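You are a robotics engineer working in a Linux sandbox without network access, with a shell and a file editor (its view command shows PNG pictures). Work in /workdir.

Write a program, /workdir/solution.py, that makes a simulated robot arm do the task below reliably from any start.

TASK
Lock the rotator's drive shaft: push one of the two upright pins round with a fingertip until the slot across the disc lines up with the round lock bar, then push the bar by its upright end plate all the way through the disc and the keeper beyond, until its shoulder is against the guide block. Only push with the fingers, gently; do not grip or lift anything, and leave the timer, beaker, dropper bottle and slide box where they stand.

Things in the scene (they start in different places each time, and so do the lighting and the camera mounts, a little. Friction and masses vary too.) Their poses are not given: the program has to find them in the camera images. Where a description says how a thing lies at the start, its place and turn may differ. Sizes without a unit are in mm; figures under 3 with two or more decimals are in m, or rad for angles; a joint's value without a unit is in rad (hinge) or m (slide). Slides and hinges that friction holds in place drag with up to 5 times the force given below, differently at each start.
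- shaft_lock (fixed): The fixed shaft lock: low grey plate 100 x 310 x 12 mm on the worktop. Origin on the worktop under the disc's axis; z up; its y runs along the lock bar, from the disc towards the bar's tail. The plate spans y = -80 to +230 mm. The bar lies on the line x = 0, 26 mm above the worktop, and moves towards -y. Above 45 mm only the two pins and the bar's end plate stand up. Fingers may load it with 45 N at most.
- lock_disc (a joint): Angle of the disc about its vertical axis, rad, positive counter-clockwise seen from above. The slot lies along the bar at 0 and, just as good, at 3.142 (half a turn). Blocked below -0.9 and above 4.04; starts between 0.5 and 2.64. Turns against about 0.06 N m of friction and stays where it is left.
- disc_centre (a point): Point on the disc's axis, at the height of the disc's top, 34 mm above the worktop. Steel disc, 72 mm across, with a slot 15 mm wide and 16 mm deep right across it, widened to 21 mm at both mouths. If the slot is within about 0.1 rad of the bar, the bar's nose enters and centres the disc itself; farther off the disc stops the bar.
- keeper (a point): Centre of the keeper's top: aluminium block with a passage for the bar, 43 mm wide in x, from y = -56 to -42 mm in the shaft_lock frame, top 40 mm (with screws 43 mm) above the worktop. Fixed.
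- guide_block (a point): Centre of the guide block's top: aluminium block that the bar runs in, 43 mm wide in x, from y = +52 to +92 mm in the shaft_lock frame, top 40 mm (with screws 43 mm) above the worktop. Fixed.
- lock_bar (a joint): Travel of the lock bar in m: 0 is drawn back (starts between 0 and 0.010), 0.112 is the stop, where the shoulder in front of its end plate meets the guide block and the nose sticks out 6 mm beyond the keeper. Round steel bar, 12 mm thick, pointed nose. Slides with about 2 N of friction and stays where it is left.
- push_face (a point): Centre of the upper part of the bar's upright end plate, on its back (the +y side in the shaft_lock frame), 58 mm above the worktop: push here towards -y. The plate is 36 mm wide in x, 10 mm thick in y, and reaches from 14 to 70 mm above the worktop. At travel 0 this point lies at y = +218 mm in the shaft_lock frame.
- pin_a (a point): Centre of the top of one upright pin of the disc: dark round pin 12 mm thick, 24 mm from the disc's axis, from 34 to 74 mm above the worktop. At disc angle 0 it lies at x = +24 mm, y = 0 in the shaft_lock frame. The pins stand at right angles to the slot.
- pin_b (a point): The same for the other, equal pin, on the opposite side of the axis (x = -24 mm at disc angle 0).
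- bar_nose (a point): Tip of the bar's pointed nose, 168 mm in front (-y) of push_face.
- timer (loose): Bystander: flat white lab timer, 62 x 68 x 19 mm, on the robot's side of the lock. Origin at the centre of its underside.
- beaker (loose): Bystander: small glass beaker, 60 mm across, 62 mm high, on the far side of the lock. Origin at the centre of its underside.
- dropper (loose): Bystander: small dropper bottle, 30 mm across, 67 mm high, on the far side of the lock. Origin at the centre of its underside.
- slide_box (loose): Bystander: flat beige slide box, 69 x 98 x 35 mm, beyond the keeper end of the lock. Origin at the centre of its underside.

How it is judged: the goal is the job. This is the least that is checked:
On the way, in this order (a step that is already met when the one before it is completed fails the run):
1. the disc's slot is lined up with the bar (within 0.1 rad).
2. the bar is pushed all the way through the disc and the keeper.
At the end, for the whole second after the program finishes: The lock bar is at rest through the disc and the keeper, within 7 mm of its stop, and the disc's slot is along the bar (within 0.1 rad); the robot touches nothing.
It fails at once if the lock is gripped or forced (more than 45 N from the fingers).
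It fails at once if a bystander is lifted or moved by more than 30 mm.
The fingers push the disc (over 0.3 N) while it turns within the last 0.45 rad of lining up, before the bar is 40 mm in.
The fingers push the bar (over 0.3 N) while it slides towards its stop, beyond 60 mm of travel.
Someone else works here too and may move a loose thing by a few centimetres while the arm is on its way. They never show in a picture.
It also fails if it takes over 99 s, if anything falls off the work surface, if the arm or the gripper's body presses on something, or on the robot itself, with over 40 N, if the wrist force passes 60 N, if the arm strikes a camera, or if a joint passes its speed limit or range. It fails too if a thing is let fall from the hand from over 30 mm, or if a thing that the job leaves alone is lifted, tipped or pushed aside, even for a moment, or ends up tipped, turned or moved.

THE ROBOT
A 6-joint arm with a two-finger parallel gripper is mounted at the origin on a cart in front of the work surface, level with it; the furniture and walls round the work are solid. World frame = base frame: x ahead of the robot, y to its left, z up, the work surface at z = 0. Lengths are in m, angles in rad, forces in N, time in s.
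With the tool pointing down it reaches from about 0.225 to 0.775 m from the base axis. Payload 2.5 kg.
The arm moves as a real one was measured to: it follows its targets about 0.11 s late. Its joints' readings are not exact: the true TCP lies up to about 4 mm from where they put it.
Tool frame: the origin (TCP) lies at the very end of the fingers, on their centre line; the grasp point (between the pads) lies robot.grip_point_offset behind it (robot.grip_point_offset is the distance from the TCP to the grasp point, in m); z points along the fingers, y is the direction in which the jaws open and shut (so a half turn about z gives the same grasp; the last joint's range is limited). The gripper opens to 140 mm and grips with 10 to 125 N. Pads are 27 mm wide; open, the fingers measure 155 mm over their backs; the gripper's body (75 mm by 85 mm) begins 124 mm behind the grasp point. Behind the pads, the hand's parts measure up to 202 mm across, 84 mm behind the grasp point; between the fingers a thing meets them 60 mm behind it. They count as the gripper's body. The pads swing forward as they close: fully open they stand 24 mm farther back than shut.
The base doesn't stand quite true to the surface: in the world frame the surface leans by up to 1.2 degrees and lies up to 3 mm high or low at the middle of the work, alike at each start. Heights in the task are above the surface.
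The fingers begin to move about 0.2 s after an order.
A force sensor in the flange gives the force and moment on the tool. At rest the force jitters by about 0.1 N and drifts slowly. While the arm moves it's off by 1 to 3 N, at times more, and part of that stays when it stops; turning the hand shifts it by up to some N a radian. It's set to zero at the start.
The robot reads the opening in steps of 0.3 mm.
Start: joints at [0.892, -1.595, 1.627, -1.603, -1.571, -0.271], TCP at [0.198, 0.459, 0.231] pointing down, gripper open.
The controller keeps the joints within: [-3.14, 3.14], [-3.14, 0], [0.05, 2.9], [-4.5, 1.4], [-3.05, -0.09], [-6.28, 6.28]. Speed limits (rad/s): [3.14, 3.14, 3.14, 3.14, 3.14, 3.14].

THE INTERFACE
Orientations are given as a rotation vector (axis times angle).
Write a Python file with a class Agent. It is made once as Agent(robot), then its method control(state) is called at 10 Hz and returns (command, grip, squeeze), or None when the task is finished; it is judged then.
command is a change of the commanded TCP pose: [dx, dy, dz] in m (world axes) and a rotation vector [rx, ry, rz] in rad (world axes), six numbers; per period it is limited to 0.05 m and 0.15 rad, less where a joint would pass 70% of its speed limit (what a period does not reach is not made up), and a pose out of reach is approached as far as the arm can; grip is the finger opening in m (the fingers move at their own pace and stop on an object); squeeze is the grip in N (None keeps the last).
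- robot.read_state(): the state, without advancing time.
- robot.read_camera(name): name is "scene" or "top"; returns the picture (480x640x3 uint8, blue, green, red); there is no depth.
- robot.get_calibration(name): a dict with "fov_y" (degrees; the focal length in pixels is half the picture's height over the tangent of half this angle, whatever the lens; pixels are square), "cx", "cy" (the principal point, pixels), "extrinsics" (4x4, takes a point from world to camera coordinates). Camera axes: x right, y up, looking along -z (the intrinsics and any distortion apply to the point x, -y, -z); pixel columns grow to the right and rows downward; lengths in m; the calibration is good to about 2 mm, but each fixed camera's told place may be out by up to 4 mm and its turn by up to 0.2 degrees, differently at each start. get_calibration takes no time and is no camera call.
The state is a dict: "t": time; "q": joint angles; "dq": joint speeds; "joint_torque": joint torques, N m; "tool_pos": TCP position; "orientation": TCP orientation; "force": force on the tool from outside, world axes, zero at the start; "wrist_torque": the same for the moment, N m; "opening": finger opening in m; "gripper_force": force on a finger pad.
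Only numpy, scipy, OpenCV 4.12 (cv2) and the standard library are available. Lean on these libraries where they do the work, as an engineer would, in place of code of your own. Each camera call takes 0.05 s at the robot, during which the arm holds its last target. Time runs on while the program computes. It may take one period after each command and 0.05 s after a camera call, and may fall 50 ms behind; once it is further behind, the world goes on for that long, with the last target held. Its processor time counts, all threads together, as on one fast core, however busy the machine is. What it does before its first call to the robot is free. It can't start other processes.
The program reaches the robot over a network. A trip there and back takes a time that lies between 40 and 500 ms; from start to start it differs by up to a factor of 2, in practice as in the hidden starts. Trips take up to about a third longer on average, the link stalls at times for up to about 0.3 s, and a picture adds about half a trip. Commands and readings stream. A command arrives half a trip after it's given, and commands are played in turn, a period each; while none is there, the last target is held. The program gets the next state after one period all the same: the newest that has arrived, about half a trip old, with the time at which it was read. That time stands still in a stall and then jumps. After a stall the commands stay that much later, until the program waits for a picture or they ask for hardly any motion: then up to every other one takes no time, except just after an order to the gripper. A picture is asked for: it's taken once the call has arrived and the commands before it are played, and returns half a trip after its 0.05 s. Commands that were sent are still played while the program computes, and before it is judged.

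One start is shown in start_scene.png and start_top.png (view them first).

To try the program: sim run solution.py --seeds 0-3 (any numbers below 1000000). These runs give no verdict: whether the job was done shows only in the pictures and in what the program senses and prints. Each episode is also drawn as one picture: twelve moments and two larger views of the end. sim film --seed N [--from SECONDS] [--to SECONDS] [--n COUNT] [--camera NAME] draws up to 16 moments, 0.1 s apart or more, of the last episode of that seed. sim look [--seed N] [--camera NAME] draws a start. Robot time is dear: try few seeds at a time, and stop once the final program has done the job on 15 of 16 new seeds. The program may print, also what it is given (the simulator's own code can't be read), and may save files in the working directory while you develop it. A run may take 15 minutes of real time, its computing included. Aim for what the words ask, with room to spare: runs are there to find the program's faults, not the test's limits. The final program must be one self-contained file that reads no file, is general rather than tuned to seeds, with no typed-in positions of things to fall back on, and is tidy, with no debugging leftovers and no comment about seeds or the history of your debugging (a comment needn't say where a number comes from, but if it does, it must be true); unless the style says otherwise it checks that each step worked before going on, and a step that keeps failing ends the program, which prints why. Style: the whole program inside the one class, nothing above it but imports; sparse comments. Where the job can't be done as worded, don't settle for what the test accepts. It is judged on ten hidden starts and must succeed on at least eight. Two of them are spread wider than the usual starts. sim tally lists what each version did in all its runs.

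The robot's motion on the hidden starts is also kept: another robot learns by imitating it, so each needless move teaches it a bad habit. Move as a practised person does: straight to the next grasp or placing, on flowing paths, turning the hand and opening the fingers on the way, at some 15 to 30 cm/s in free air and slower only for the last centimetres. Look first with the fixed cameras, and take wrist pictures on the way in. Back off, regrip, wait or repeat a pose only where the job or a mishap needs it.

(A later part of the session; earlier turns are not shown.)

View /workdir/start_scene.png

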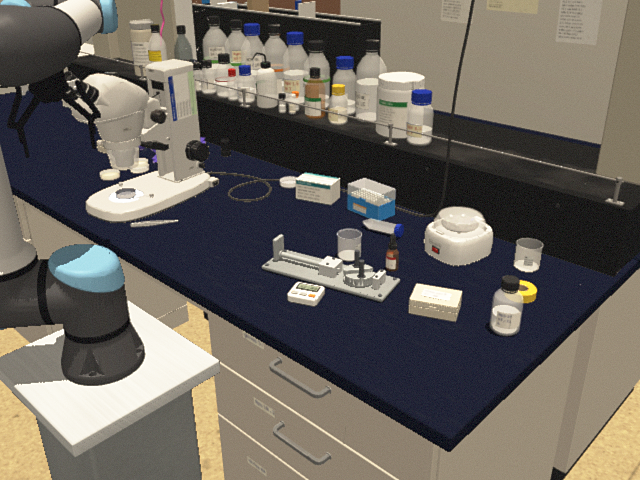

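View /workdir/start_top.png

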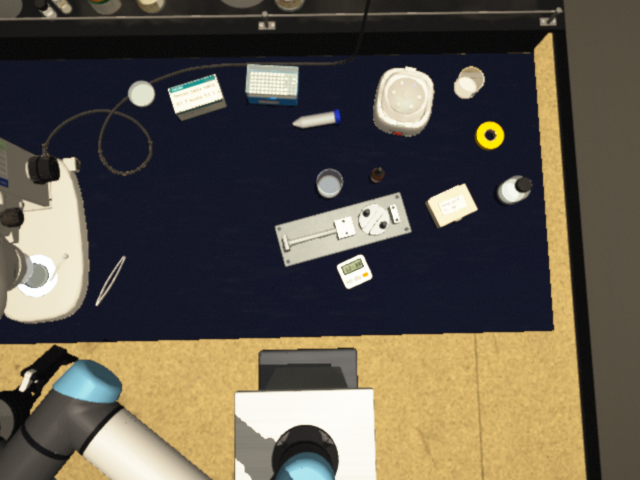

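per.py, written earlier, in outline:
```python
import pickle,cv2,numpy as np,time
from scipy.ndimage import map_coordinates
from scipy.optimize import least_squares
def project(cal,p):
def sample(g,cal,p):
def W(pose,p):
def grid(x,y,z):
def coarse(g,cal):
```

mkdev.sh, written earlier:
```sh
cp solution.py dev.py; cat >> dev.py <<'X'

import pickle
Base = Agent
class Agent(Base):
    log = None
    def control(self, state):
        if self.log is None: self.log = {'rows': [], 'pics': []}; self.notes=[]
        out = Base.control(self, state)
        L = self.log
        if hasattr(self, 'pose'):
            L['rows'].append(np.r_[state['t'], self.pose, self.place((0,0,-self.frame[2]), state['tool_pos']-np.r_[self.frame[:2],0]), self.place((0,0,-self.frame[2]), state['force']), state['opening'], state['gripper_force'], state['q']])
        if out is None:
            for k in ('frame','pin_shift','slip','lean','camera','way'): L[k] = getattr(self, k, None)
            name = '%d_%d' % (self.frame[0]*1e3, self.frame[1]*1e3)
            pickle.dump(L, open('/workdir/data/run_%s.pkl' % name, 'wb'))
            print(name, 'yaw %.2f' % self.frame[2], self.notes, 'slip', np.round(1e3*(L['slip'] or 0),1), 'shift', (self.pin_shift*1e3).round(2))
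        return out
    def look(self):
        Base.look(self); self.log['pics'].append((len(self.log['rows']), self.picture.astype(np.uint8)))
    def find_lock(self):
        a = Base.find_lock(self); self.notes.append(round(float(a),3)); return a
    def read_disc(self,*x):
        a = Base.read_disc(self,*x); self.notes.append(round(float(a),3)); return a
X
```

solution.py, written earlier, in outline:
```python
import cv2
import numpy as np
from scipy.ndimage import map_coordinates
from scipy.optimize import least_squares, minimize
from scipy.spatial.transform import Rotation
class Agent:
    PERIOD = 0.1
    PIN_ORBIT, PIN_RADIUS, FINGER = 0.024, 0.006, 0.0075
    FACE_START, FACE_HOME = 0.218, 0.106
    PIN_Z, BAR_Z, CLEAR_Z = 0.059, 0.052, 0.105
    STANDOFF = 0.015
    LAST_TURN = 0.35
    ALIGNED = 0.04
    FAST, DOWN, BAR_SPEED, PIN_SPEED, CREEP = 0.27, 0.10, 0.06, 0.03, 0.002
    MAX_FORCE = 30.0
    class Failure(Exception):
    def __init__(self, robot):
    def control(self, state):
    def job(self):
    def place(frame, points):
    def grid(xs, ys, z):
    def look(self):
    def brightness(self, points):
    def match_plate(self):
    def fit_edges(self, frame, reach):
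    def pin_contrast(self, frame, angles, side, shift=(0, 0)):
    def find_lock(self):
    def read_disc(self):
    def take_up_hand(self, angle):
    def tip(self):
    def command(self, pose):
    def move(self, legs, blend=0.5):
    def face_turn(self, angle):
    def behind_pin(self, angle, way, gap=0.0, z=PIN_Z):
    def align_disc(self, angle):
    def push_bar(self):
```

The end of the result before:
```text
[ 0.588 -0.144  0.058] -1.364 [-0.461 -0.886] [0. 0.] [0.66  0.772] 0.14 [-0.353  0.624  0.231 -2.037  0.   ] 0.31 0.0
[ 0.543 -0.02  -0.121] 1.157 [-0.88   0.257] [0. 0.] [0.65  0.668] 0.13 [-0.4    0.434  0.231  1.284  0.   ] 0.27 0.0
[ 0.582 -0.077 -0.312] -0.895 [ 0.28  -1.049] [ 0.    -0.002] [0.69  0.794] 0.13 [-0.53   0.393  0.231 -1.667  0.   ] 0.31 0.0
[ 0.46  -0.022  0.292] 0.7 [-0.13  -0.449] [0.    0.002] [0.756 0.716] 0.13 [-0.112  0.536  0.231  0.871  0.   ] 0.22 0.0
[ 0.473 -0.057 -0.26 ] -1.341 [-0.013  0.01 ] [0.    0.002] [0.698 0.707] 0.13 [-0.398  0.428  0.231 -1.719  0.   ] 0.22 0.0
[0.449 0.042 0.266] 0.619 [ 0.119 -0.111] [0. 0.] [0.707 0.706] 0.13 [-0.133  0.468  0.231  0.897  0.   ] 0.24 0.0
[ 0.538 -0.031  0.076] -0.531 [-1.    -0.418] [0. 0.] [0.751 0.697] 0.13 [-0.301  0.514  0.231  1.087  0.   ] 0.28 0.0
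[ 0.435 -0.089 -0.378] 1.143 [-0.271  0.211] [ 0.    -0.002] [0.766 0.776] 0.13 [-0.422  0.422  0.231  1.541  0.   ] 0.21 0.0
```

```bash
cd /workdir; sh mkdev.sh; sim run dev.py --seeds 0-1; ls pics data
```

```text
seed 0: ran (19.49 s, 0.12 s of it while the program computed)
  peaks (forces smoothed over 0.04 s; joint_speed as a share of its limit): {'wrist_N': 29.09, 'joint_speed': 0.34}
  printed:
    581_-77 yaw -0.31 [-0.895, -0.52, -0.012] slip -2.9 shift [ 0.28 -1.05]
seed 1: ran (21.21 s, 0.12 s of it while the program computed)
  peaks (forces smoothed over 0.04 s; joint_speed as a share of its limit): {'wrist_N': 21.89, 'joint_speed': 0.34}
  printed:
    542_-19 yaw -0.12 [1.157, 0.184, 0.048, -0.004] slip -4.0 shift [-0.88  0.26]
seed 0 drawn, picture: /workdir/pics/film_10_0.png
seed 1 drawn, picture: /workdir/pics/film_10_1.png
2 run
data:
cap0.pkl
cap1.pkl
cap2.pkl
cap3.pkl
cap4.pkl
cap5.pkl
cap6.pkl
cap7.pkl
run_542_-19.pkl
run_581_-77.pkl

pics:
film_10_0.png
film_10_1.png
look_1.png
look_2.png
look_3.png
```

View /workdir/pics/film_10_1.png

```bash
cd /workdir; cat > show.py <<'E'
import pickle,sys,cv2,numpy as np
from solution import Agent
from per import project
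np.set_printoptions(precision=1,suppress=True,linewidth=200)
rows=[]
for f in sys.argv[2:]:
    L=pickle.load(open(f,'rb')); R=np.array(L['rows'])
    if sys.argv[1]=='1':
        print(f,[i for i,_ in L['pics']])
        for i,r in enumerate(R):
            if i>22: print(i,'%.2f'%r[0],r[1:4]*1e3,'%.2f'%r[4],r[6:9]*1e3,r[9:12],r[13].round(1))
    o=project(L['camera'],Agent.place(L['frame'],[0,.04,.04])).round().astype(int)-[50,35]
    ims=[cv2.resize(p[o[1]:o[1]+70,o[0]:o[0]+95],None,fx=4,fy=4,interpolation=cv2.INTER_CUBIC) for _,p in L['pics']]
    rows.append(np.hstack((ims+[ims[0]*0]*5)[:5]))
cv2.imwrite('z.png',np.vstack(rows))
E
python3 show.py 1 data/run*
```

View /workdir/z.png

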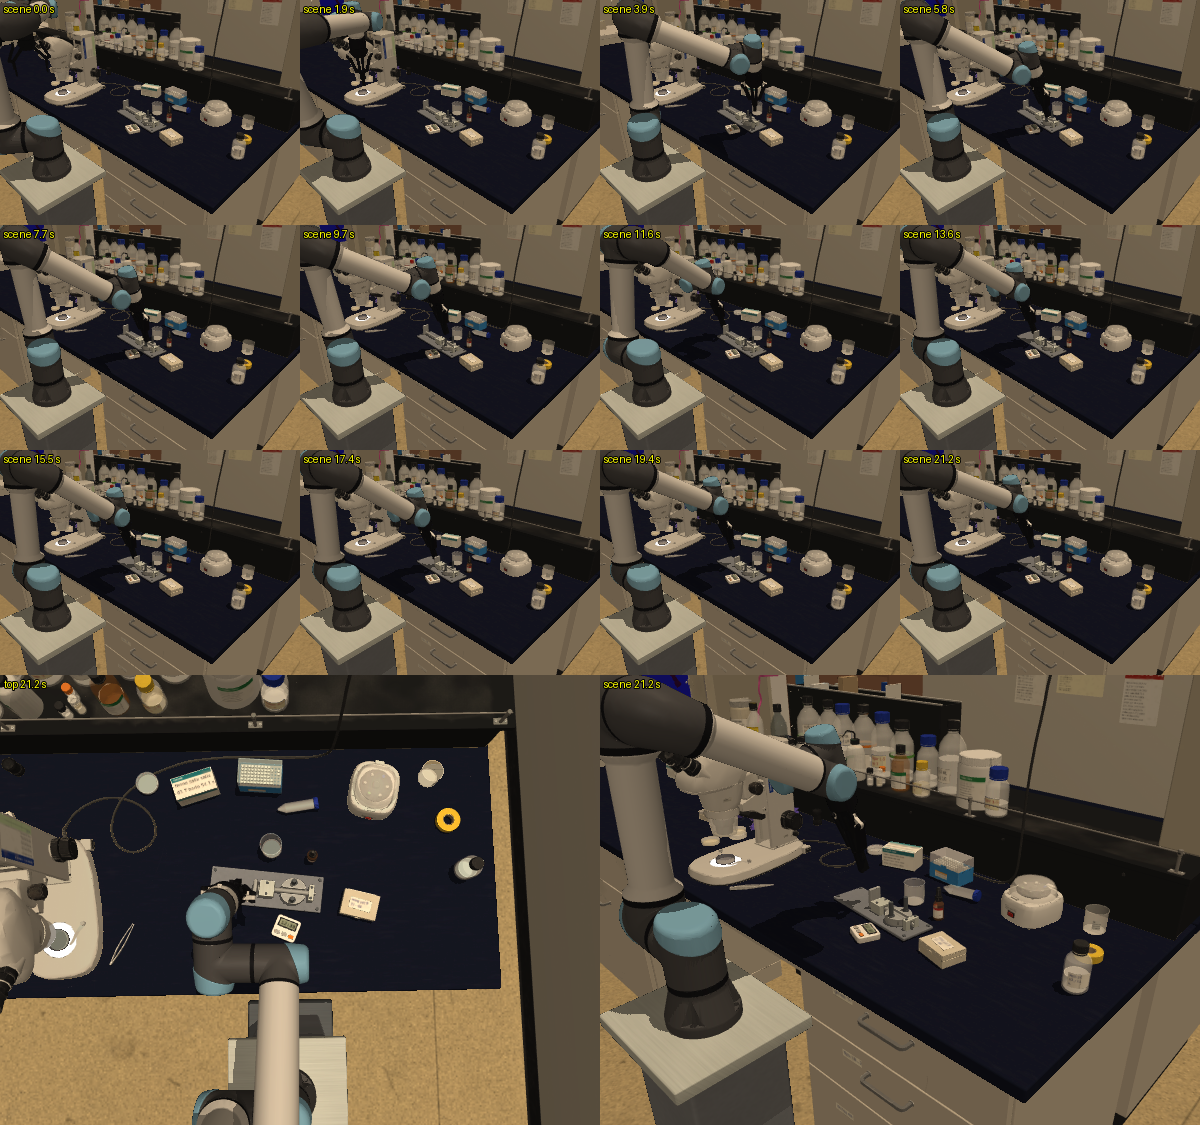

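```text
data/run_542_-19.pkl [0, 49, 55, 60, 166]
23 2.84 [-25.    3.  125.6] 0.85 [-130.9  125.4  155.6] [-0.7 -0.7  0. ] 0.0
24 2.95 [ -8.2 -16.2 120.4] 0.83 [-112.1  103.7  150.3] [-2.8 -1.2  0.2] 0.0
25 3.05 [  4.6 -31.  114.2] 0.82 [-95.5  84.6 145.6] [-1.4 -1.5 -1.2] 0.0
26 3.10 [ 11.  -38.4 106.1] 0.81 [-87.1  75.  143.3] [-1.9 -0.6 -0.7] 0.0
27 3.18 [ 12.4 -40.   96.5] 0.81 [-72.8  58.6 139.3] [-1.7 -0.5 -0.6] 0.0
28 3.27 [ 12.5 -40.1  86.5] 0.81 [-56.9  40.3 134.8] [-0.7  0.1 -1.2] 0.0
29 3.44 [ 12.5 -40.1  76.5] 0.81 [-28.    7.  126.6] [-1.4 -1.5  1.3] 0.0
30 3.55 [ 12.3 -39.9  67.5] 0.81 [-10.3 -13.5 120.9] [-1.5 -0.4 -1.2] 0.0
31 3.63 [ 11.4 -39.   61.6] 0.81 [  0.7 -26.3 115.7] [-0.6 -2.1 -1.6] 0.0
32 3.75 [  9.7 -37.4  59.3] 0.81 [  9.4 -36.6 106.5] [ 0.  -0.9 -0.8] 0.0
33 3.85 [  7.6 -35.4  59. ] 0.81 [ 11.9 -39.5  97.2] [-1.3 -0.6 -0.8] 0.0
34 3.95 [  5.4 -33.3  59. ] 0.81 [ 12.4 -40.   87.4] [-2.5 -1.3 -1.4] 0.0
35 4.05 [  3.2 -31.5  59. ] 0.80 [ 12.5 -40.1  77.6] [-2.  -0.1 -0.5] 0.0
36 4.14 [  0.9 -30.2  59. ] 0.76 [ 12.2 -39.8  69.5] [-1.4 -0.4 -0.5] 0.0
37 4.24 [ -1.7 -29.6  59. ] 0.69 [ 11.3 -39.   63.1] [-1.5 -1.  -1.2] 0.0
38 4.32 [ -4.3 -29.3  59. ] 0.60 [ 10.2 -38.   60.5] [-1.4 -1.  -0.8] 0.0
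39 4.44 [ -7.  -28.8  59. ] 0.51 [  7.9 -35.7  59.1] [-1.9 -1.6 -0.7] 0.0
40 4.55 [ -9.5 -28.1  59. ] 0.42 [  5.9 -33.8  59.1] [ 2.1 -3.3 -1.8] 2.1
41 4.65 [-12.  -27.1  59. ] 0.33 [  4.2 -33.   59.1] [  3.8 -10.3  -4.1] 4.6
42 4.73 [-14.4 -25.9  59. ] 0.24 [  2.3 -32.4  59.1] [  2.4 -12.5  -3.2] 5.3
43 4.85 [-16.6 -24.5  59. ] 0.16 [ -0.7 -31.7  59.1] [  1.3 -13.6  -1.6] 5.4
44 4.92 [-18.6 -23.1  59. ] 0.07 [ -2.7 -31.3  59.1] [ -0.7 -12.7  -2.8] 5.1
45 5.03 [-19.8 -22.2  59. ] 0.02 [ -5.3 -30.6  59.1] [ -0.3 -10.9  -1.9] 4.6
46 5.13 [-20.3 -21.8  59. ] 0.00 [ -8.1 -29.6  59.1] [ 1. -8. -2.] 4.0
47 5.24 [-20.3 -21.7  59. ] 0.00 [-10.8 -28.3  59.1] [ 1.2 -5.2 -4.3] 3.3
48 5.35 [-20.3 -21.7  59. ] 0.00 [-13.3 -26.8  59.2] [ 2.2 -6.3 -3.2] 2.8
49 5.43 [-20.3 -21.7  59. ] 0.00 [-15.2 -25.7  59.3] [ 1.9 -5.7 -3.1] 2.7
50 6.20 [-20.3 -20.8  59. ] 0.00 [-19.7 -22.4  59.5] [-0.3 -4.9 -0.2] 2.3
51 6.32 [-20.3 -19.   59. ] 0.00 [-19.7 -22.4  59.5] [-0.4 -5.2 -0.7] 2.2
52 6.41 [-20.3 -17.6  59. ] 0.00 [-19.7 -22.4  59.5] [-0.5 -5.2 -0.4] 2.2
53 6.49 [-20.3 -17.3  59. ] 0.00 [-19.7 -22.4  59.5] [-0.5 -5.  -0.6] 2.2
54 6.61 [-20.3 -17.3  59. ] 0.00 [-19.7 -22.4  59.5] [-0.2 -4.9 -0.5] 2.2
55 6.67 [-20.3 -17.3  59. ] 0.00 [-19.7 -22.4  59.5] [-0.2 -5.7 -0.6] 2.4
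56 7.44 [-20.3 -16.9  59. ] 0.00 [-20.3 -18.6  59.3] [-11.2  -9.4   7. ] 4.4
57 7.54 [-20.3 -16.4  59. ] 0.00 [-20.3 -18.6  59.3] [-11.   -9.3   6.8] 4.4
58 7.64 [-20.3 -16.2  59. ] 0.00 [-20.3 -18.6  59.3] [-11.   -9.3   6.8] 4.4
59 7.72 [-20.3 -16.2  59. ] 0.00 [-20.3 -18.6  59.3] [-10.8  -9.1   6.6] 4.3
60 7.83 [-20.3 -16.2  59. ] 0.00 [-20.3 -18.6  59.3] [-10.8  -8.9   7. ] 4.4
61 8.54 [-20.3 -16.9  59. ] 0.00 [-20.4 -17.4  59.2] [-11.   -8.7   6. ] 4.2
62 8.66 [-20.3 -18.8  59.2] 0.00 [-20.4 -17.4  59.2] [-11.1  -8.9   6.1] 4.2
63 8.74 [-20.3 -21.6  61.5] 0.00 [-20.4 -17.4  59.2] [-11.   -8.8   6.3] 4.2
64 8.85 [-20.3 -23.5  69. ] 0.00 [-20.4 -17.4  59.2] [-10.9  -8.5   6.1] 4.2
65 8.97 [-20.3 -23.9  81.5] 0.00 [-20.4 -17.4  59.2] [-10.9  -8.7   6.4] 4.2
66 9.03 [-20.  -20.1  94.2] 0.00 [-20.4 -17.5  59.2] [-10.9  -8.4   6.1] 4.0
67 9.16 [-19.   -7.3 102.1] 0.00 [-20.4 -18.   59.2] [-6.7 -3.8  2.2] 1.6
68 9.24 [-17.3  14.8 104.8] 0.00 [-20.4 -18.9  59.5] [-4.3  0.3 -0.3] 0.0
69 9.34 [-15.2  41.3 105. ] 0.00 [-20.5 -21.2  62. ] [-5.1 -0.3 -1.2] 0.0
70 9.45 [-13.1  68.2 105. ] 0.00 [-20.5 -23.1  69.9] [-4.9 -0.2 -1.5] 0.0
71 9.56 [-11.   95.2 105. ] 0.00 [-20.2 -22.8  82.5] [-4.2  0.1 -0.4] 0.0
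72 9.66 [ -8.9 122.1 105. ] 0.00 [-19.5 -17.6  94. ] [-4.5 -1.9 -0.1] 0.0
73 9.75 [ -6.8 149.  105. ] 0.00 [-18.5  -5.5 101. ] [-5.2 -1.3  1.2] 0.0
74 9.86 [ -4.7 175.9 105. ] 0.00 [-16.8  16.2 104.3] [-4.3 -1.8 -0.4] 0.0
75 9.97 [ -2.7 202.1 104.7] 0.00 [-14.7  43.3 105. ] [-5.3 -0.7 -2.1] 0.0
76 10.04 [ -1.1 222.8 102.4] 0.00 [-13.5  60.4 105.1] [-3.4 -0.3  0.3] 0.0
77 10.13 [ -0.2 233.7  96.5] 0.00 [-12.1  78.5 105. ] [-3.6 -1.6  0. ] 0.0
78 10.27 [ -0.  236.4  87.5] 0.00 [ -9.3 112.6 105.1] [-3.5 -1.4  0.6] 0.0
79 10.36 [  0.  236.5  77.5] 0.00 [ -7.4 137.2 105.1] [-3.5 -0.5 -0.2] 0.0
80 10.47 [  0.  236.4  67.6] 0.00 [ -5.1 166.3 105.1] [-4.3 -0.3 -0.5] 0.0
81 10.57 [  0.  235.5  59.1] 0.00 [ -3.1 192.5 104.8] [-4.7  0.4 -1.6] 0.0
82 10.67 [  0.  232.6  53.9] 0.00 [ -1.4 214.8 103.1] [-5.2  1.1  0.2] 0.0
83 10.76 [  0.  227.7  52.2] 0.00 [ -0.5 228.1  98.8] [-5.2  1.3 -0.9] 0.0
84 10.84 [  0.  221.8  52. ] 0.00 [ -0.1 234.   92.6] [-5.   1.2  0.2] 0.0
85 10.96 [  0.  215.8  52. ] 0.00 [  0.  236.2  81.7] [-4.7  0.5  0.8] 0.0
86 11.07 [  0.  209.8  52. ] 0.00 [  0.  236.4  71. ] [-5.3  0.1 -0.1] 0.0
87 11.17 [  0.  203.8  52. ] 0.00 [ -0.  235.7  62.2] [-4.4 -0.4 -0.4] 0.0
88 11.26 [  0.  197.8  52. ] 0.00 [ -0.1 233.6  56.3] [-4.4  0.3 -0.8] 0.0
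89 11.30 [  0.  191.8  52. ] 0.00 [ -0.1 232.2  54.6] [-4.9  0.2 -1.1] 0.0
90 11.39 [  0.  185.8  52. ] 0.00 [ -0.1 227.9  52.6] [-3.8  0.3 -1. ] 0.0
91 11.55 [  0.  179.8  52. ] 0.00 [ -0.  218.8  52. ] [-4.5  0.1 -0.1] 0.0
92 11.67 [  0.  173.8  52. ] 0.00 [ -0.  212.5  52. ] [-3.   4.5 -3.7] 2.7
93 11.77 [  0.  167.8  52. ] 0.00 [ -0.  206.5  52. ] [-2.1  5.9 -3.6] 2.7
94 11.85 [  0.  161.8  52. ] 0.00 [ -0.  201.5  52. ] [-2.5  4.8 -2.7] 2.7
95 11.96 [  0.  155.8  52. ] 0.00 [ -0.  195.   51.9] [-1.   5.4 -3.5] 2.7
96 12.05 [  0.  149.8  52. ] 0.00 [ -0.  189.5  51.9] [-1.   5.2 -4.3] 2.7
97 12.14 [  0.  143.8  52. ] 0.00 [ -0.  184.   51.9] [-1.2  6.  -5.2] 2.7
98 12.21 [  0.  137.8  52. ] 0.00 [ -0.  180.   51.9] [-1.5  6.1 -3.9] 2.7
99 12.32 [  0.  131.8  52. ] 0.00 [ -0.1 173.   51.9] [-1.   5.1 -4.6] 2.7
100 12.44 [  0.  125.8  52. ] 0.00 [ -0.1 166.   51.9] [-1.7  5.  -3.6] 2.7
101 12.52 [  0.  120.2  52. ] 0.00 [ -0.1 161.5  51.9] [-2.4  6.  -2.8] 2.7
102 12.62 [  0.  116.4  52. ] 0.00 [ -0.1 155.6  51.9] [-1.5  6.1 -3.8] 2.7
103 12.77 [  0.  114.7  52. ] 0.00 [ -0.1 146.6  51.8] [-2.9  5.  -3.9] 2.7
104 12.86 [  0.  114.5  52. ] 0.00 [ -0.1 141.1  51.8] [-2.   5.9 -4.8] 2.7
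105 12.96 [  0.  114.5  52. ] 0.00 [ -0.1 135.1  51.8] [-1.3  6.1 -4. ] 2.7
106 13.04 [  0.  114.3  52. ] 0.00 [ -0.1 130.1  51.9] [-1.6  5.5 -4. ] 2.7
107 13.14 [  0.  114.1  52. ] 0.00 [ -0.1 124.3  51.8] [-1.8  5.9 -3.8] 2.7
108 13.26 [  0.  113.9  52. ] 0.00 [ -0.1 118.9  51.8] [-1.5  6.  -4.6] 2.6
109 13.35 [  0.  113.7  52. ] 0.00 [ -0.1 116.5  51.8] [-0.9  5.5 -4.4] 2.6
110 13.45 [  0.  113.5  52. ] 0.00 [ -0.1 115.4  51.8] [-1.1  5.  -4.4] 2.6
111 13.57 [  0.  113.3  52. ] 0.00 [ -0.1 115.2  51.8] [-1.   5.6 -4.3] 2.6
112 13.63 [  0.  113.1  52. ] 0.00 [ -0.1 115.1  51.8] [-1.2  5.3 -4.6] 2.6
113 13.77 [  0.  112.9  52. ] 0.00 [ -0.1 114.8  51.8] [-0.9  5.9 -4.7] 2.6
114 13.83 [  0.  112.7  52. ] 0.00 [ -0.1 114.7  51.8] [-0.7  5.6 -4.8] 2.6
115 13.96 [  0.  112.5  52. ] 0.00 [ -0.1 114.5  51.8] [-1.4  5.9 -4.9] 2.6
116 14.07 [  0.  112.3  52. ] 0.00 [ -0.1 114.3  51.8] [-1.4  5.7 -4.3] 2.6
117 14.15 [  0.  112.1  52. ] 0.00 [ -0.1 114.1  51.8] [-1.1  5.9 -4.7] 2.6
118 14.27 [  0.  111.9  52. ] 0.00 [ -0.1 113.8  51.8] [-1.2  5.8 -4.7] 2.6
119 14.35 [  0.  111.7  52. ] 0.00 [ -0.1 113.7  51.8] [-1.3  5.7 -4.5] 2.6
120 14.46 [  0.  111.5  52. ] 0.00 [ -0.1 113.5  51.8] [-1.7  6.  -5.2] 2.6
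121 14.57 [  0.  111.3  52. ] 0.00 [ -0.1 113.3  51.8] [-1.9  5.7 -4.8] 2.6
122 14.66 [  0.  111.1  52. ] 0.00 [ -0.1 113.1  51.8] [-1.6  6.  -5.1] 2.6
123 14.73 [  0.  110.9  52. ] 0.00 [ -0.1 112.9  51.8] [-1.7  6.1 -4.8] 2.6
124 14.79 [  0.  110.7  52. ] 0.00 [ -0.1 112.8  51.8] [-1.2  5.7 -4.8] 2.6
125 14.93 [  0.  110.5  52. ] 0.00 [ -0.1 112.5  51.8] [-1.6  5.8 -4.7] 2.6
126 14.99 [  0.  110.3  52. ] 0.00 [ -0.1 112.4  51.8] [-1.5  6.1 -4.8] 2.6
127 15.14 [  0.  110.1  52. ] 0.00 [ -0.1 112.1  51.8] [-1.5  5.5 -4.7] 2.6
128 15.25 [  0.  109.9  52. ] 0.00 [ -0.1 111.9  51.8] [-1.5  5.8 -5.3] 2.6
129 15.35 [  0.  109.7  52. ] 0.00 [ -0.1 111.7  51.8] [-1.3  5.6 -4.8] 2.6
130 15.47 [  0.  109.5  52. ] 0.00 [ -0.1 111.5  51.8] [-1.3  5.3 -5. ] 2.6
131 15.53 [  0.  109.3  52. ] 0.00 [ -0.1 111.3  51.8] [-1.5  5.5 -5.2] 2.6
132 15.67 [  0.  109.1  52. ] 0.00 [ -0.1 111.1  51.8] [-1.9  5.2 -5.1] 2.6
133 15.74 [  0.  108.9  52. ] 0.00 [ -0.1 110.9  51.8] [-1.9  5.6 -5.1] 2.6
134 15.83 [  0.  108.7  52. ] 0.00 [ -0.1 110.7  51.8] [-1.9  5.5 -5. ] 2.6
135 15.92 [  0.  108.5  52. ] 0.00 [ -0.1 110.6  51.8] [-1.9  5.8 -5.1] 2.6
136 16.04 [  0.  108.3  52. ] 0.00 [ -0.1 110.3  51.8] [-2.4  5.3 -5.3] 2.6
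137 16.12 [  0.  108.1  52. ] 0.00 [ -0.1 110.1  51.8] [-2.3  5.2 -5. ] 2.6
138 16.21 [  0.  107.9  52. ] 0.00 [ -0.1 110.   51.8] [-2.3  4.9 -5.1] 2.6
139 16.36 [  0.  107.7  52. ] 0.00 [ -0.1 109.7  51.8] [-2.2  5.2 -5.1] 2.6
140 16.45 [  0.  107.5  52. ] 0.00 [ -0.1 109.5  51.8] [-1.9  5.2 -4.9] 2.6
141 16.53 [  0.  107.3  52. ] 0.00 [ -0.1 109.3  51.8] [-2.1  5.5 -5. ] 2.6
142 16.67 [  0.  107.1  52. ] 0.00 [ -0.1 109.1  51.8] [-2.2  5.2 -4.9] 2.6
143 16.76 [  0.  106.9  52. ] 0.00 [ -0.1 108.9  51.8] [-2.2  5.1 -4.8] 2.6
144 16.82 [  0.  106.7  52. ] 0.00 [ -0.1 108.7  51.8] [-2.4  5.  -4.9] 2.6
145 16.96 [  0.  106.5  52. ] 0.00 [ -0.1 108.5  51.8] [-2.   5.1 -4.8] 2.6
146 17.02 [  0.  106.3  52. ] 0.00 [ -0.1 108.3  51.8] [-2.5  5.1 -4.8] 2.6
147 17.15 [  0.  106.1  52. ] 0.00 [ -0.1 108.2  51.8] [-1.7  6.3 -5. ] 3.1
148 17.24 [  0.  105.9  52. ] 0.00 [ -0.1 108.1  51.8] [-1.6  7.3 -5.4] 3.5
149 17.37 [  0.  105.7  52. ] 0.00 [ -0.1 108.   51.8] [-1.1  8.2 -5.7] 4.1
150 17.45 [  0.  105.5  52. ] 0.00 [ -0.1 108.   51.8] [-1.3  9.4 -5.3] 4.5
151 17.57 [  0.  105.3  52. ] 0.00 [ -0.1 107.9  51.8] [-0.9 10.2 -5.6] 5.1
152 17.67 [  0.  105.1  52. ] 0.00 [ -0.1 107.8  51.8] [-0.8 11.4 -6.1] 5.6
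153 17.69 [  0.  104.9  52. ] 0.00 [ -0.1 107.8  51.8] [-0.5 11.9 -6.4] 5.7
154 17.87 [  0.  104.7  52. ] 0.00 [ -0.1 107.7  51.8] [-0.1 13.6 -6.3] 6.6
155 17.94 [  0.  104.5  52. ] 0.00 [ -0.1 107.7  51.8] [-0.1 14.2 -6.2] 6.9
156 18.06 [  0.  104.8  52. ] 0.00 [ -0.1 107.6  51.8] [ 0.3 15.5 -6.6] 7.5
157 18.13 [  0.  107.8  52. ] 0.00 [ -0.1 107.6  51.8] [ 0.  16.2 -6.6] 7.9
158 18.25 [  0.  113.5  52. ] 0.00 [ -0.1 107.5  51.8] [ 0.8 16.9 -6.7] 8.4
159 18.35 [  0.  119.4  52.2] 0.00 [ -0.2 107.4  51.8] [ 1.  18.  -6.9] 8.9
160 18.43 [  0.  124.4  56.6] 0.00 [ -0.2 107.4  51.8] [ 0.6 18.9 -6.9] 9.3
161 18.57 [  0.  127.7  69.2] 0.00 [ -0.2 107.3  51.8] [ 0.8 20.  -7. ] 9.9
162 18.63 [  0.  130.5  83.9] 0.00 [ -0.2 107.4  51.8] [ 1.  19.5 -7.2] 9.6
163 18.72 [  0.  133.1  97.7] 0.00 [ -0.2 107.8  51.8] [-0.2 11.3 -6.1] 5.8
164 18.87 [  0.  134.3 104.4] 0.00 [ -0.  111.8  52. ] [-4.6 -0.9  0.3] 0.0
165 18.97 [  0.  134.5 105. ] 0.00 [ -0.1 117.3  52.3] [-4.5 -0.8 -1.3] 0.0
166 19.07 [  0.  134.5 105. ] 0.00 [ -0.2 122.5  55.6] [-5.1 -1.  -2.4] 0.0
data/run_581_-77.pkl [0, 46, 54, 152]
23 2.93 [-53.1  78.1 127. ] -0.66 [-202.7  177.5  159.8] [-3.2 -0.3 -0.9] 0.0
24 3.04 [-31.2  63.7 122.1] -0.61 [-178.7  161.7  154.5] [-3.9 -1.2  0.2] 0.0
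25 3.12 [-12.6  51.4 116.4] -0.58 [-160.3  149.5  150.5] [-3.7 -2.  -2.1] 0.0
26 3.25 [ -1.7  44.2 109. ] -0.55 [-132.6  131.2  144.4] [-3.6 -2.6 -0.7] 0.0
27 3.30 [ 1.7 41.9 99.8] -0.55 [-121.5  123.8  142. ] [-3.9 -2.8 -2.3] 0.0
28 3.44 [ 1.9 41.8 89.8] -0.54 [-90.1 103.1 135.2] [-4.6 -2.7 -0.4] 0.0
29 3.51 [ 1.9 41.8 79.8] -0.54 [-75.3  93.4 131.9] [-3.6 -1.8 -2.8] 0.0
30 3.62 [ 1.9 41.6 70.3] -0.54 [-50.8  77.1 126.5] [-4.9 -3.7 -3.2] 0.0
31 3.73 [ 1.4 40.9 63.1] -0.54 [-28.6  62.4 121.1] [-4.2 -3.1 -2. ] 0.0
32 3.83 [ 0.4 39.2 59.7] -0.54 [-12.1  51.2 115. ] [-3.3 -4.2 -0.9] 0.0
33 3.88 [-1.  36.8 59. ] -0.54 [ -6.3  47.2 111.3] [-2.5 -4.4 -1.7] 0.0
34 3.98 [-2.6 34.3 59. ] -0.54 [ -0.1  43.  102.7] [-4.5 -4.  -0.8] 0.0
35 4.10 [-4.2 31.8 59. ] -0.54 [ 1.7 41.9 91.5] [-3.9 -4.2 -1.7] 0.0
36 4.20 [-6.  29.8 59. ] -0.51 [ 1.9 41.8 81.6] [-3.9 -3.8 -1. ] 0.0
37 4.30 [-8.3 28.4 59. ] -0.46 [ 1.8 41.6 72.2] [-3.8 -3.7 -2.2] 0.0
38 4.38 [-10.7  27.4  59. ] -0.37 [ 1.5 41.2 66.5] [-5.  -3.4 -2.3] 0.0
39 4.55 [-13.1  26.3  59. ] -0.28 [-0.2 38.4 59.7] [-3.9 -3.1 -1.6] 0.0
40 4.62 [-15.4  25.1  59. ] -0.19 [-1.1 36.8 59.2] [-4.6 -4.1 -1.8] 0.0
41 4.70 [-17.5  23.6  59. ] -0.11 [-2.4 34.7 59. ] [-4.6 -3.6 -1.4] 0.0
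42 4.84 [-19.1  22.5  59. ] -0.04 [-4.6 31.4 59. ] [-4.2 -3.5 -1.7] 0.0
43 4.93 [-19.8  21.9  59. ] -0.01 [-6.4 29.8 59. ] [-3.9 -2.5 -2. ] 0.0
44 5.02 [-20.   21.7  59. ] -0.00 [-8.3 28.6 59. ] [-3.9 -4.2 -2.2] 0.0
45 5.13 [-20.   21.7  59. ] 0.00 [-10.8  27.7  59. ] [-1.3 -2.  -5. ] 2.2
46 5.24 [-20.   21.7  59. ] 0.00 [-13.5  26.6  59. ] [-1.  -0.7 -3.1] 2.6
47 6.07 [-20.   20.8  59. ] 0.00 [-20.   22.7  59.1] [-5.1  0.2 -0.2] 3.2
48 6.15 [-20.   18.7  59. ] 0.00 [-20.   22.7  59.1] [-4.8  0.2 -0.7] 3.2
49 6.27 [-20.   15.7  59. ] 0.00 [-20.   22.7  59.1] [-4.9 -0.1 -0.5] 3.2
50 6.37 [-20.   12.8  59. ] 0.00 [-20.   22.7  59.1] [-5.2  0.1 -0.5] 3.2
51 6.45 [-20.   10.7  59. ] 0.00 [-20.   22.7  59.1] [-5.2  0.3 -0.5] 3.2
52 6.56 [-20.    9.9  59. ] 0.00 [-20.   22.6  59.1] [-5.2  0.3 -0.7] 3.4
53 6.66 [-20.    9.8  59. ] 0.00 [-20.1  22.3  59.1] [-7.2  2.9  1.2] 4.3
54 6.72 [-20.    9.9  59. ] 0.00 [-20.3  21.6  59. ] [-10.5   5.6   3.8] 5.7
55 7.52 [-20.   10.5  59. ] 0.00 [-21.   10.9  58.2] [-10.9   0.7  -2.7] 3.3
56 7.66 [-20.   12.4  59.2] 0.00 [-21.   10.9  58.2] [-11.    1.1  -2.7] 3.3
57 7.78 [-20.   15.2  61.5] 0.00 [-21.   10.9  58.2] [-11.    0.9  -2.7] 3.3
58 7.88 [-20.   17.1  69. ] 0.00 [-21.   10.9  58.2] [-11.    1.   -3.1] 3.3
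59 7.96 [-20.   18.   81.5] 0.00 [-21.   10.9  58.2] [-11.    0.7  -2.7] 3.3
60 8.04 [-19.6  21.9  94.2] 0.00 [-21.   10.9  58.2] [-11.3   0.7  -2.7] 3.2
61 8.15 [-18.5  34.6 102.1] 0.00 [-20.8  11.1  58.3] [-8.  -1.8 -4. ] 2.0
62 8.22 [-16.4  56.8 104.8] 0.00 [-20.4  11.5  58.7] [-4.9 -5.9 -1.9] 0.1
63 8.36 [-14.   83.2 105. ] 0.00 [-20.1  13.9  60.5] [-4.3 -7.6 -2.3] 0.0
64 8.47 [-11.6 110.1 105. ] 0.00 [-20.2  16.4  66.8] [-4.4 -6.7 -2.6] 0.0
65 8.57 [ -9.1 137.  105. ] 0.00 [-20.   17.7  76.4] [-3.9 -6.7 -2.9] 0.0
66 8.68 [ -6.7 163.9 105. ] 0.00 [-19.5  20.7  89.4] [-4.  -8.  -1.8] 0.0
67 8.77 [ -4.3 190.7 105. ] 0.00 [-18.8  28.   97.3] [-3.4 -7.8 -2.2] 0.0
68 8.87 [ -2.1 214.8 103.9] 0.00 [-17.2  44.4 102.8] [-5.3 -7.7 -2.5] 0.0
69 8.97 [ -0.6 230.8  99.9] 0.00 [-14.8  69.9 104.8] [-3.8 -8.4 -0.5] 0.0
70 9.07 [ -0.1 236.8  92.1] 0.00 [-12.5  96.2 105.1] [-4.4 -7.7 -1.3] 0.0
71 9.18 [  0.  237.6  82.4] 0.00 [-10.1 123.  105.1] [-4.4 -6.8 -1.5] 0.0
72 9.26 [  0.  237.6  72.4] 0.00 [ -8.  145.4 105.1] [-4.2 -6.7 -1.1] 0.0
73 9.35 [  0.  237.3  62.9] 0.00 [ -5.8 170.  105.1] [-3.3 -6.4 -2.5] 0.0
74 9.45 [  0.  235.5  55.9] 0.00 [ -3.4 195.9 104.7] [-4.1 -6.3 -0.9] 0.0
75 9.57 [  0.  231.4  52.7] 0.00 [ -1.2 221.8 101.8] [-4.2 -5.  -1.4] 0.0
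76 9.66 [  0.  225.8  52. ] 0.00 [ -0.5 231.6  97.1] [-3.4 -6.8 -1.1] 0.0
77 9.76 [  0.  219.8  52. ] 0.00 [ -0.1 236.4  90. ] [-3.9 -6.3 -1.2] 0.0
78 9.82 [  0.  213.8  52. ] 0.00 [ -0.  237.3  83.9] [-3.7 -6.  -1.3] 0.0
79 9.97 [  0.  207.8  52. ] 0.00 [  0.  237.5  70.2] [-5.7 -7.1 -2.4] 0.0
80 10.05 [  0.  201.8  52. ] 0.00 [ -0.  236.9  62.9] [-5.1 -5.2 -2.2] 0.0
81 10.16 [  0.  195.8  52. ] 0.00 [ -0.1 234.4  55.9] [-4.4 -5.1 -2.2] 0.0
82 10.27 [  0.  189.8  52. ] 0.00 [ -0.1 229.8  52.7] [-4.6 -6.5 -2.5] 0.0
83 10.37 [  0.  183.8  52. ] 0.00 [ -0.1 224.3  52. ] [-4.5 -6.7 -1.8] 0.0
84 10.47 [  0.  177.8  52. ] 0.00 [ -0.  217.9  52. ] [-4.  -5.4 -1.8] 0.0
85 10.57 [  0.  171.8  52. ] 0.00 [ -0.  212.7  52.1] [-1.   2.4 -5.6] 4.2
86 10.65 [  0.  165.8  52. ] 0.00 [ -0.1 208.5  52. ] [ 0.5  2.2 -5.3] 4.3
87 10.76 [  0.  159.8  52. ] 0.00 [ -0. 202.  52.] [-0.7  1.7 -5.4] 4.3
88 10.87 [  0.  153.8  52. ] 0.00 [ -0.  195.5  52. ] [-0.2  2.1 -6.4] 4.3
89 10.97 [  0.  147.8  52. ] 0.00 [ -0. 189.  52.] [ 1.3  2.2 -7.2] 4.3
90 11.07 [  0.  141.8  52. ] 0.00 [ -0.  183.5  52. ] [ 1.2  2.7 -7.8] 4.3
91 11.18 [  0.  135.8  52. ] 0.00 [ -0.  177.   51.9] [ 0.4  2.2 -8.3] 4.3
92 11.27 [  0.  129.8  52. ] 0.00 [ -0.  171.5  51.9] [ 0.8  2.2 -7.8] 4.3
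93 11.36 [  0.  123.9  52. ] 0.00 [ -0.  166.   51.9] [ 0.7  2.1 -7.7] 4.3
94 11.47 [  0.  119.1  52. ] 0.00 [ -0.  159.   51.9] [ 1.3  2.6 -9.1] 4.3
95 11.57 [  0.  116.4  52. ] 0.00 [ -0.  153.5  51.9] [ 0.8  2.9 -7.8] 4.3
96 11.67 [  0.  115.6  52. ] 0.00 [ -0.  147.5  51.9] [ 1.1  1.9 -7.2] 4.3
97 11.76 [  0.  115.6  52. ] 0.00 [ -0.  142.   51.9] [ 1.2  1.9 -7. ] 4.3
98 11.79 [  0.  115.4  52. ] 0.00 [ -0.  140.   51.9] [ 1.4  2.5 -8. ] 4.3
99 11.91 [  0.  115.2  52. ] 0.00 [ -0.  133.1  51.9] [ 2.   2.7 -7.1] 4.3
100 12.07 [  0. 115.  52.] 0.00 [ -0.  123.7  51.9] [ 1.1  2.8 -7.8] 4.2
101 12.15 [  0.  114.8  52. ] 0.00 [  0.  120.5  51.9] [ 2.2  2.3 -7.6] 4.2
102 12.26 [  0.  114.6  52. ] 0.00 [  0.  117.7  51.9] [ 1.2  2.8 -7.6] 4.2
103 12.36 [  0.  114.4  52. ] 0.00 [  0.  116.9  51.9] [ 1.3  2.6 -7.8] 4.2
104 12.46 [  0.  114.2  52. ] 0.00 [  0.  116.7  51.9] [ 0.8  2.7 -7.7] 4.2
105 12.57 [  0. 114.  52.] 0.00 [  0.  116.4  51.9] [ 1.4  2.8 -7.3] 4.2
106 12.68 [  0.  113.8  52. ] 0.00 [  0.  116.2  51.9] [ 1.4  2.7 -7.7] 4.2
107 12.78 [  0.  113.6  52. ] 0.00 [  0.  116.   51.9] [ 1.3  2.9 -7.7] 4.2
108 12.85 [  0.  113.4  52. ] 0.00 [  0.  115.9  51.9] [ 1.5  2.8 -7.5] 4.2
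109 12.97 [  0.  113.2  52. ] 0.00 [  0.  115.6  51.9] [ 1.9  2.8 -7.6] 4.2
110 13.07 [  0. 113.  52.] 0.00 [  0.  115.4  51.9] [ 2.1  2.8 -7.8] 4.2
111 13.17 [  0.  112.8  52. ] 0.00 [  0.  115.3  51.9] [ 1.7  2.9 -7.3] 4.2
112 13.23 [  0.  112.6  52. ] 0.00 [  0.  115.1  51.9] [ 2.   2.7 -7.6] 4.2
113 13.33 [  0.  112.4  52. ] 0.00 [  0.  114.9  51.9] [ 1.6  2.4 -7.8] 4.2
114 13.47 [  0.  112.2  52. ] 0.00 [  0.  114.6  51.9] [ 1.3  2.2 -7.7] 4.2
115 13.54 [  0. 112.  52.] 0.00 [  0.  114.5  51.9] [ 1.2  2.4 -7.5] 4.2
116 13.62 [  0.  111.8  52. ] 0.00 [  0.  114.3  51.9] [ 1.6  2.2 -7.8] 4.2
117 13.77 [  0.  111.6  52. ] 0.00 [  0.  114.1  51.9] [ 1.7  2.4 -7.5] 4.2
118 13.86 [  0.  111.4  52. ] 0.00 [  0.  113.9  51.9] [ 1.6  2.1 -7.8] 4.2
119 13.93 [  0.  111.2  52. ] 0.00 [  0.  113.7  51.9] [ 1.8  2.2 -7.4] 4.2
120 14.05 [  0. 111.  52.] 0.00 [  0.  113.5  51.9] [ 1.2  2.6 -7.7] 4.2
121 14.16 [  0.  110.8  52. ] 0.00 [  0.  113.3  51.9] [ 1.7  2.6 -7.6] 4.2
122 14.27 [  0.  110.6  52. ] 0.00 [  0.  113.1  51.9] [ 1.2  2.1 -7.5] 4.2
123 14.37 [  0.  110.4  52. ] 0.00 [  0.  112.9  51.9] [ 1.3  2.4 -7.6] 4.2
124 14.43 [  0.  110.2  52. ] 0.00 [  0.  112.7  51.9] [ 1.8  2.  -8.2] 4.2
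125 14.57 [  0. 110.  52.] 0.00 [  0.  112.5  51.9] [ 1.3  2.2 -7.2] 4.2
126 14.68 [  0.  109.8  52. ] 0.00 [  0.  112.3  51.9] [ 1.4  2.3 -7.7] 4.2
127 14.78 [  0.  109.6  52. ] 0.00 [  0.  112.1  51.9] [ 1.6  2.3 -7.7] 4.2
128 14.83 [  0.  109.4  52. ] 0.00 [  0.  111.9  51.9] [ 1.1  2.  -7.7] 4.2
129 14.97 [  0.  109.2  52. ] 0.00 [  0.  111.7  51.9] [ 1.5  2.1 -7.5] 4.2
130 15.06 [  0. 109.  52.] 0.00 [  0.  111.5  51.9] [ 1.3  2.6 -7.7] 4.2
131 15.17 [  0.  108.8  52. ] 0.00 [  0.  111.3  51.9] [ 1.1  2.1 -7.5] 4.2
132 15.25 [  0.  108.6  52. ] 0.00 [  0.  111.2  51.9] [ 1.7  3.2 -7.6] 4.7
133 15.38 [  0.  108.4  52. ] 0.00 [  0.  111.1  51.9] [ 2.3  4.3 -8.4] 5.3
134 15.46 [  0.  108.2  52. ] 0.00 [  0.  111.1  51.9] [ 2.7  5.2 -8.4] 5.7
135 15.57 [  0. 108.  52.] 0.00 [ -0.  111.   51.9] [ 2.9  5.9 -8.7] 6.2
136 15.67 [  0.  107.8  52. ] 0.00 [ -0.  110.9  51.9] [ 3.4  7.  -9.6] 6.7
137 15.75 [  0.  107.6  52. ] 0.00 [ -0.  110.9  51.9] [ 4.   7.8 -9.9] 7.1
138 15.85 [  0.  107.4  52. ] 0.00 [ -0.  110.8  51.9] [ 3.9  9.1 -9.8] 7.6
139 15.93 [  0.  107.2  52. ] 0.00 [ -0.  110.8  51.9] [  4.1   9.9 -10.6] 7.9
140 16.07 [  0. 107.  52.] 0.00 [ -0.  110.7  51.9] [  4.8  11.1 -11. ] 8.6
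141 16.17 [  0.  106.8  52. ] 0.00 [ -0.  110.6  51.9] [  5.   12.2 -10.9] 9.1
142 16.25 [  0.  107.1  52. ] 0.00 [ -0.  110.6  51.9] [  5.3  13.1 -11.3] 9.5
143 16.38 [  0.  110.1  52. ] 0.00 [ -0.1 110.5  52. ] [  5.3  14.  -11.8] 10.2
144 16.40 [  0.  115.8  52. ] 0.00 [ -0.1 110.5  52. ] [  5.3  14.3 -11.7] 10.3
145 16.50 [  0.  121.7  52.5] 0.00 [ -0.1 110.4  52. ] [  6.   15.7 -12.2] 10.8
146 16.68 [  0.  126.3  58.6] 0.00 [ -0.1 110.3  52. ] [  6.5  17.5 -12.4] 11.6
147 16.75 [  0.  129.4  72.1] 0.00 [ -0.1 110.3  52. ] [  6.4  18.4 -12.8] 12.0
148 16.86 [  0.  132.2  86.9] 0.00 [ -0.1 110.3  52. ] [  6.8  18.1 -12.8] 11.9
149 16.98 [  0.  134.6  99.8] 0.00 [ -0.1 110.9  51.9] [ 3.6  7.4 -9.9] 7.0
150 17.07 [  0.  135.5 104.8] 0.00 [ -0.1 112.6  51.9] [-4.3 -6.5 -1.3] 0.0
151 17.16 [  0.  135.6 105. ] 0.00 [ -0.  116.8  52.1] [-5.  -6.4 -1.5] 0.0
152 17.23 [  0.  135.6 105. ] 0.00 [ -0.1 120.9  53.2] [-4.2 -7.2 -2.5] 0.0
```

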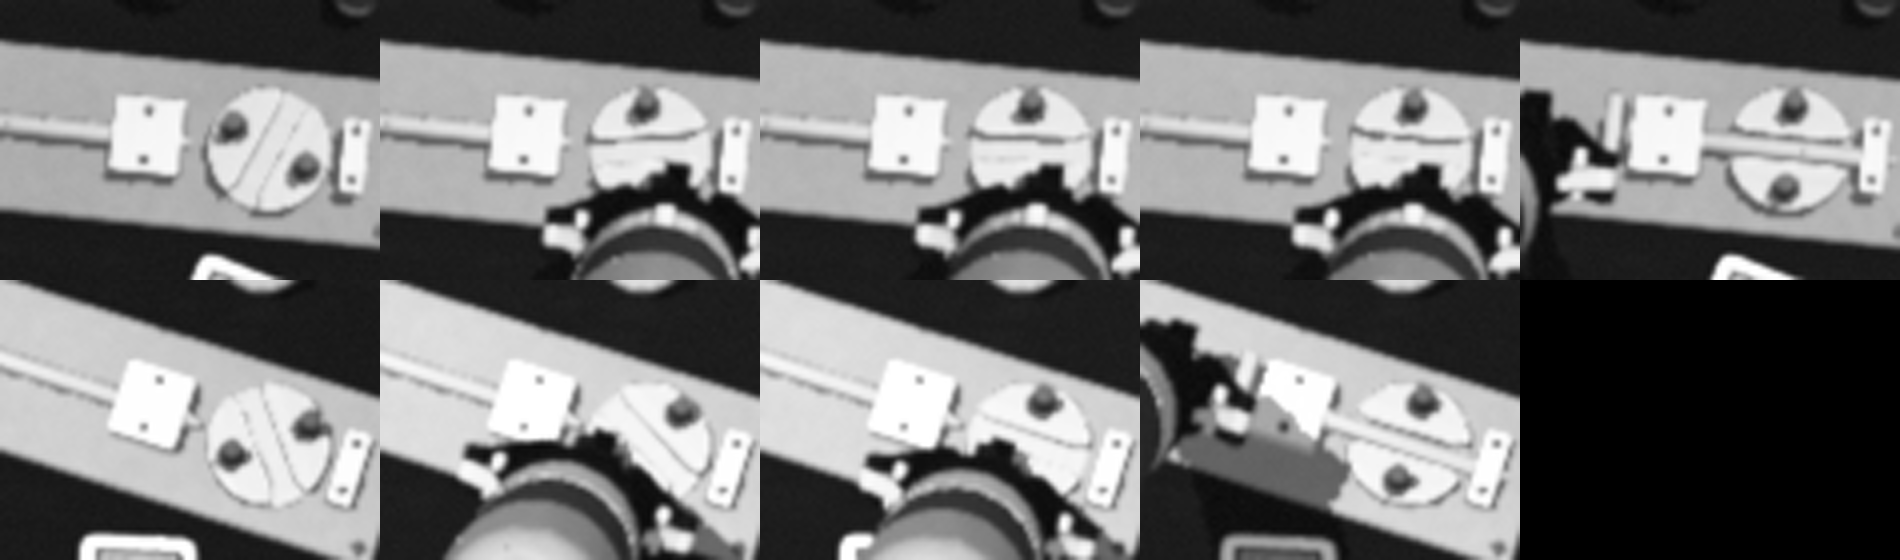

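```bash
cd /workdir; cat > pinx.py <<'E'
import pickle,numpy as np,glob
from solution import Agent
np.set_printoptions(precision=2,suppress=True,linewidth=200)
As=[]
for k in range(8):
    d=pickle.load(open(f'data/cap{k}.pkl','rb'))
    class R:
        read_camera=lambda s,n:d[n]; get_calibration=lambda s,n:d[n+'_cal']; read_state=lambda s:d['st']
    a=Agent(R()); a.an=a.find_lock(); As.append(a)
ar=np.linspace(0,2*np.pi,32,endpoint=False); ring=np.c_[np.cos(ar),np.sin(ar),0*ar]
g=np.arange(-2.5,2.51,.1)*1e-3
for z,ri,ro,f in [(z,ri,ro,f) for z in(.036,.040,.046) for ri,ro in((6,10),(7,9.5),(7.5,9),(6.5,8.5)) for f in('log','lin','sqrt')]:
    out=[]
    for a in As:
        for s in(1,-1):
            c=Agent.grid(g,g,z)+[s*.024*np.cos(a.an),s*.024*np.sin(a.an),0]
            I,O=[a.brightness(a.place(a.frame,c[:,:,None]+r*1e-3*ring)) for r in(ri,ro)]
            v={'log':np.log((O+10)/(I+10)),'lin':O-I,'sqrt':np.sqrt(np.maximum(np.log((O+10)/(I+10)),0)+.01)}[f].mean(-1)
            i,j=np.unravel_index(v.argmax(),v.shape); out.append([g[i],g[j]])
    o=np.array(out)*1e3; print(z,ri,ro,f,o.mean(0),o.std(0),abs(o).max(0),o.reshape(8,2,2).mean(1)[:,1])
E
python3 pinx.py
```

```text
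0.036 6 10 log [ 0.78 -0.2 ] [0.54 0.73] [2.  1.9] [-1.7   0.7  -0.75 -0.2   0.35  0.4  -0.15 -0.25]
0.036 6 10 lin [ 0.45 -0.17] [0.57 0.56] [1.6 1.7] [-1.    0.5  -0.6  -0.4   0.2   0.25 -0.2  -0.1 ]
0.036 6 10 sqrt [ 0.75 -0.19] [0.6  0.68] [2.  1.9] [-1.45  0.65 -0.8  -0.2   0.3   0.4  -0.2  -0.25]
0.036 7 9.5 log [ 0.78 -0.29] [0.51 0.62] [1.9 1.8] [-1.5   0.3  -0.6  -0.3   0.1   0.45 -0.2  -0.55]
0.036 7 9.5 lin [ 0.55 -0.24] [0.56 0.54] [1.6 1.6] [-1.1   0.2  -0.55 -0.4   0.2   0.3  -0.25 -0.35]
0.036 7 9.5 sqrt [ 0.74 -0.29] [0.53 0.62] [1.9 1.8] [-1.5   0.3  -0.6  -0.3   0.15  0.4  -0.25 -0.5 ]
0.036 7.5 9 log [ 0.79 -0.23] [0.56 0.59] [2.  1.8] [-1.4   0.2  -0.5  -0.25  0.2   0.45 -0.15 -0.4 ]
0.036 7.5 9 lin [ 0.58 -0.29] [0.54 0.55] [1.5 1.8] [-1.2   0.1  -0.6  -0.4   0.1   0.3  -0.3  -0.35]
0.036 7.5 9 sqrt [ 0.76 -0.32] [0.63 0.61] [2.2 1.8] [-1.4   0.2  -0.85 -0.4   0.15  0.3  -0.2  -0.4 ]
0.036 6.5 8.5 log [ 0.71 -0.24] [0.78 0.68] [2.1 2.2] [-1.25  0.6  -0.8  -0.25  0.2   0.35 -0.35 -0.4 ]
0.036 6.5 8.5 lin [ 0.4  -0.32] [0.9 0.5] [2.2 1.6] [-0.75  0.1  -0.45 -0.7   0.05  0.1  -0.5  -0.4 ]
0.036 6.5 8.5 sqrt [ 0.78 -0.23] [0.85 0.67] [2.4 2.2] [-1.25  0.6  -0.75 -0.25  0.2   0.35 -0.35 -0.4 ]
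0.04 6 10 log [ 0.43 -0.21] [0.49 0.65] [1.4 1.7] [-1.45  0.6  -0.8  -0.25  0.35  0.25 -0.25 -0.1 ]
0.04 6 10 lin [ 0.09 -0.16] [0.61 0.55] [1.2 1.6] [-0.75  0.4  -0.65 -0.3   0.2   0.05 -0.25  0.  ]
0.04 6 10 sqrt [ 0.38 -0.17] [0.55 0.6 ] [1.4 1.7] [-1.15  0.55 -0.8  -0.2   0.3   0.25 -0.25 -0.1 ]
0.04 7 9.5 log [ 0.42 -0.24] [0.46 0.52] [1.3 1.5] [-1.1   0.2  -0.6  -0.25  0.15  0.3  -0.25 -0.4 ]
0.04 7 9.5 lin [ 0.19 -0.24] [0.56 0.49] [1.2 1.4] [-0.8   0.1  -0.6  -0.35  0.15  0.15 -0.3  -0.3 ]
0.04 7 9.5 sqrt [ 0.39 -0.26] [0.46 0.53] [1.3 1.5] [-1.15  0.2  -0.65 -0.25  0.15  0.25 -0.25 -0.35]
0.04 7.5 9 log [ 0.43 -0.23] [0.52 0.52] [1.3 1.6] [-1.1   0.1  -0.55 -0.25  0.15  0.3  -0.2  -0.3 ]
0.04 7.5 9 lin [ 0.21 -0.27] [0.51 0.46] [1.  1.5] [-0.85  0.   -0.55 -0.4   0.05  0.1  -0.35 -0.2 ]
0.04 7.5 9 sqrt [ 0.39 -0.31] [0.59 0.55] [1.6 1.6] [-1.1   0.1  -0.95 -0.35  0.15  0.15 -0.25 -0.25]
0.04 6.5 8.5 log [ 0.36 -0.24] [0.77 0.59] [1.6 1.9] [-0.9   0.5  -0.8  -0.3   0.15  0.15 -0.4  -0.3 ]
0.04 6.5 8.5 lin [ 0.05 -0.31] [0.9 0.5] [1.9 1.3] [-0.4   0.   -0.5  -0.8   0.05 -0.05 -0.55 -0.25]
0.04 6.5 8.5 sqrt [ 0.41 -0.23] [0.82 0.59] [1.8 1.9] [-0.9   0.45 -0.8  -0.25  0.2   0.15 -0.4  -0.3 ]
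0.046 6 10 log [-0.12 -0.17] [0.53 0.55] [1.1 1.3] [-0.95  0.5  -0.85 -0.2   0.35  0.   -0.3   0.1 ]
0.046 6 10 lin [-0.44 -0.15] [0.72 0.55] [2.  1.2] [-0.25  0.2  -0.65 -0.35  0.2  -0.2  -0.3   0.15]
0.046 6 10 sqrt [-0.15 -0.16] [0.58 0.53] [1.3 1.3] [-0.65  0.4  -0.85 -0.2   0.3   0.   -0.35  0.1 ]
0.046 7 9.5 log [-0.09 -0.21] [0.46 0.44] [1.2 1.1] [-0.6   0.1  -0.65 -0.25  0.15  0.05 -0.3  -0.2 ]
0.046 7 9.5 lin [-0.36 -0.22] [0.65 0.49] [2.1 1. ] [-0.3  -0.05 -0.65 -0.35  0.15 -0.15 -0.35 -0.05]
0.046 7 9.5 sqrt [-0.17 -0.22] [0.48 0.45] [1.1 1.1] [-0.6   0.   -0.65 -0.3   0.2   0.   -0.3  -0.15]
0.046 7.5 9 log [-0.11 -0.21] [0.55 0.45] [1.6 1.2] [-0.65 -0.05 -0.6  -0.25  0.15  0.   -0.25 -0.05]
0.046 7.5 9 lin [-0.32 -0.27] [0.57 0.46] [1.9 1.1] [-0.45 -0.1  -0.6  -0.4   0.05 -0.2  -0.4  -0.05]
0.046 7.5 9 sqrt [-0.15 -0.28] [0.62 0.49] [1.9 1.2] [-0.6  -0.05 -0.9  -0.4   0.15 -0.1  -0.3  -0.05]
0.046 6.5 8.5 log [-0.19 -0.21] [0.79 0.55] [2.4 1.5] [-0.4   0.35 -0.85 -0.3   0.15 -0.1  -0.45 -0.05]
0.046 6.5 8.5 lin [-0.42 -0.28] [0.89 0.55] [2.5 1. ] [ 0.05 -0.15 -0.5  -0.75  0.05 -0.25 -0.6  -0.1 ]
0.046 6.5 8.5 sqrt [-0.12 -0.19] [0.82 0.57] [2.4 1.6] [-0.45  0.35 -0.8  -0.3   0.2  -0.05 -0.45 -0.05]
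```

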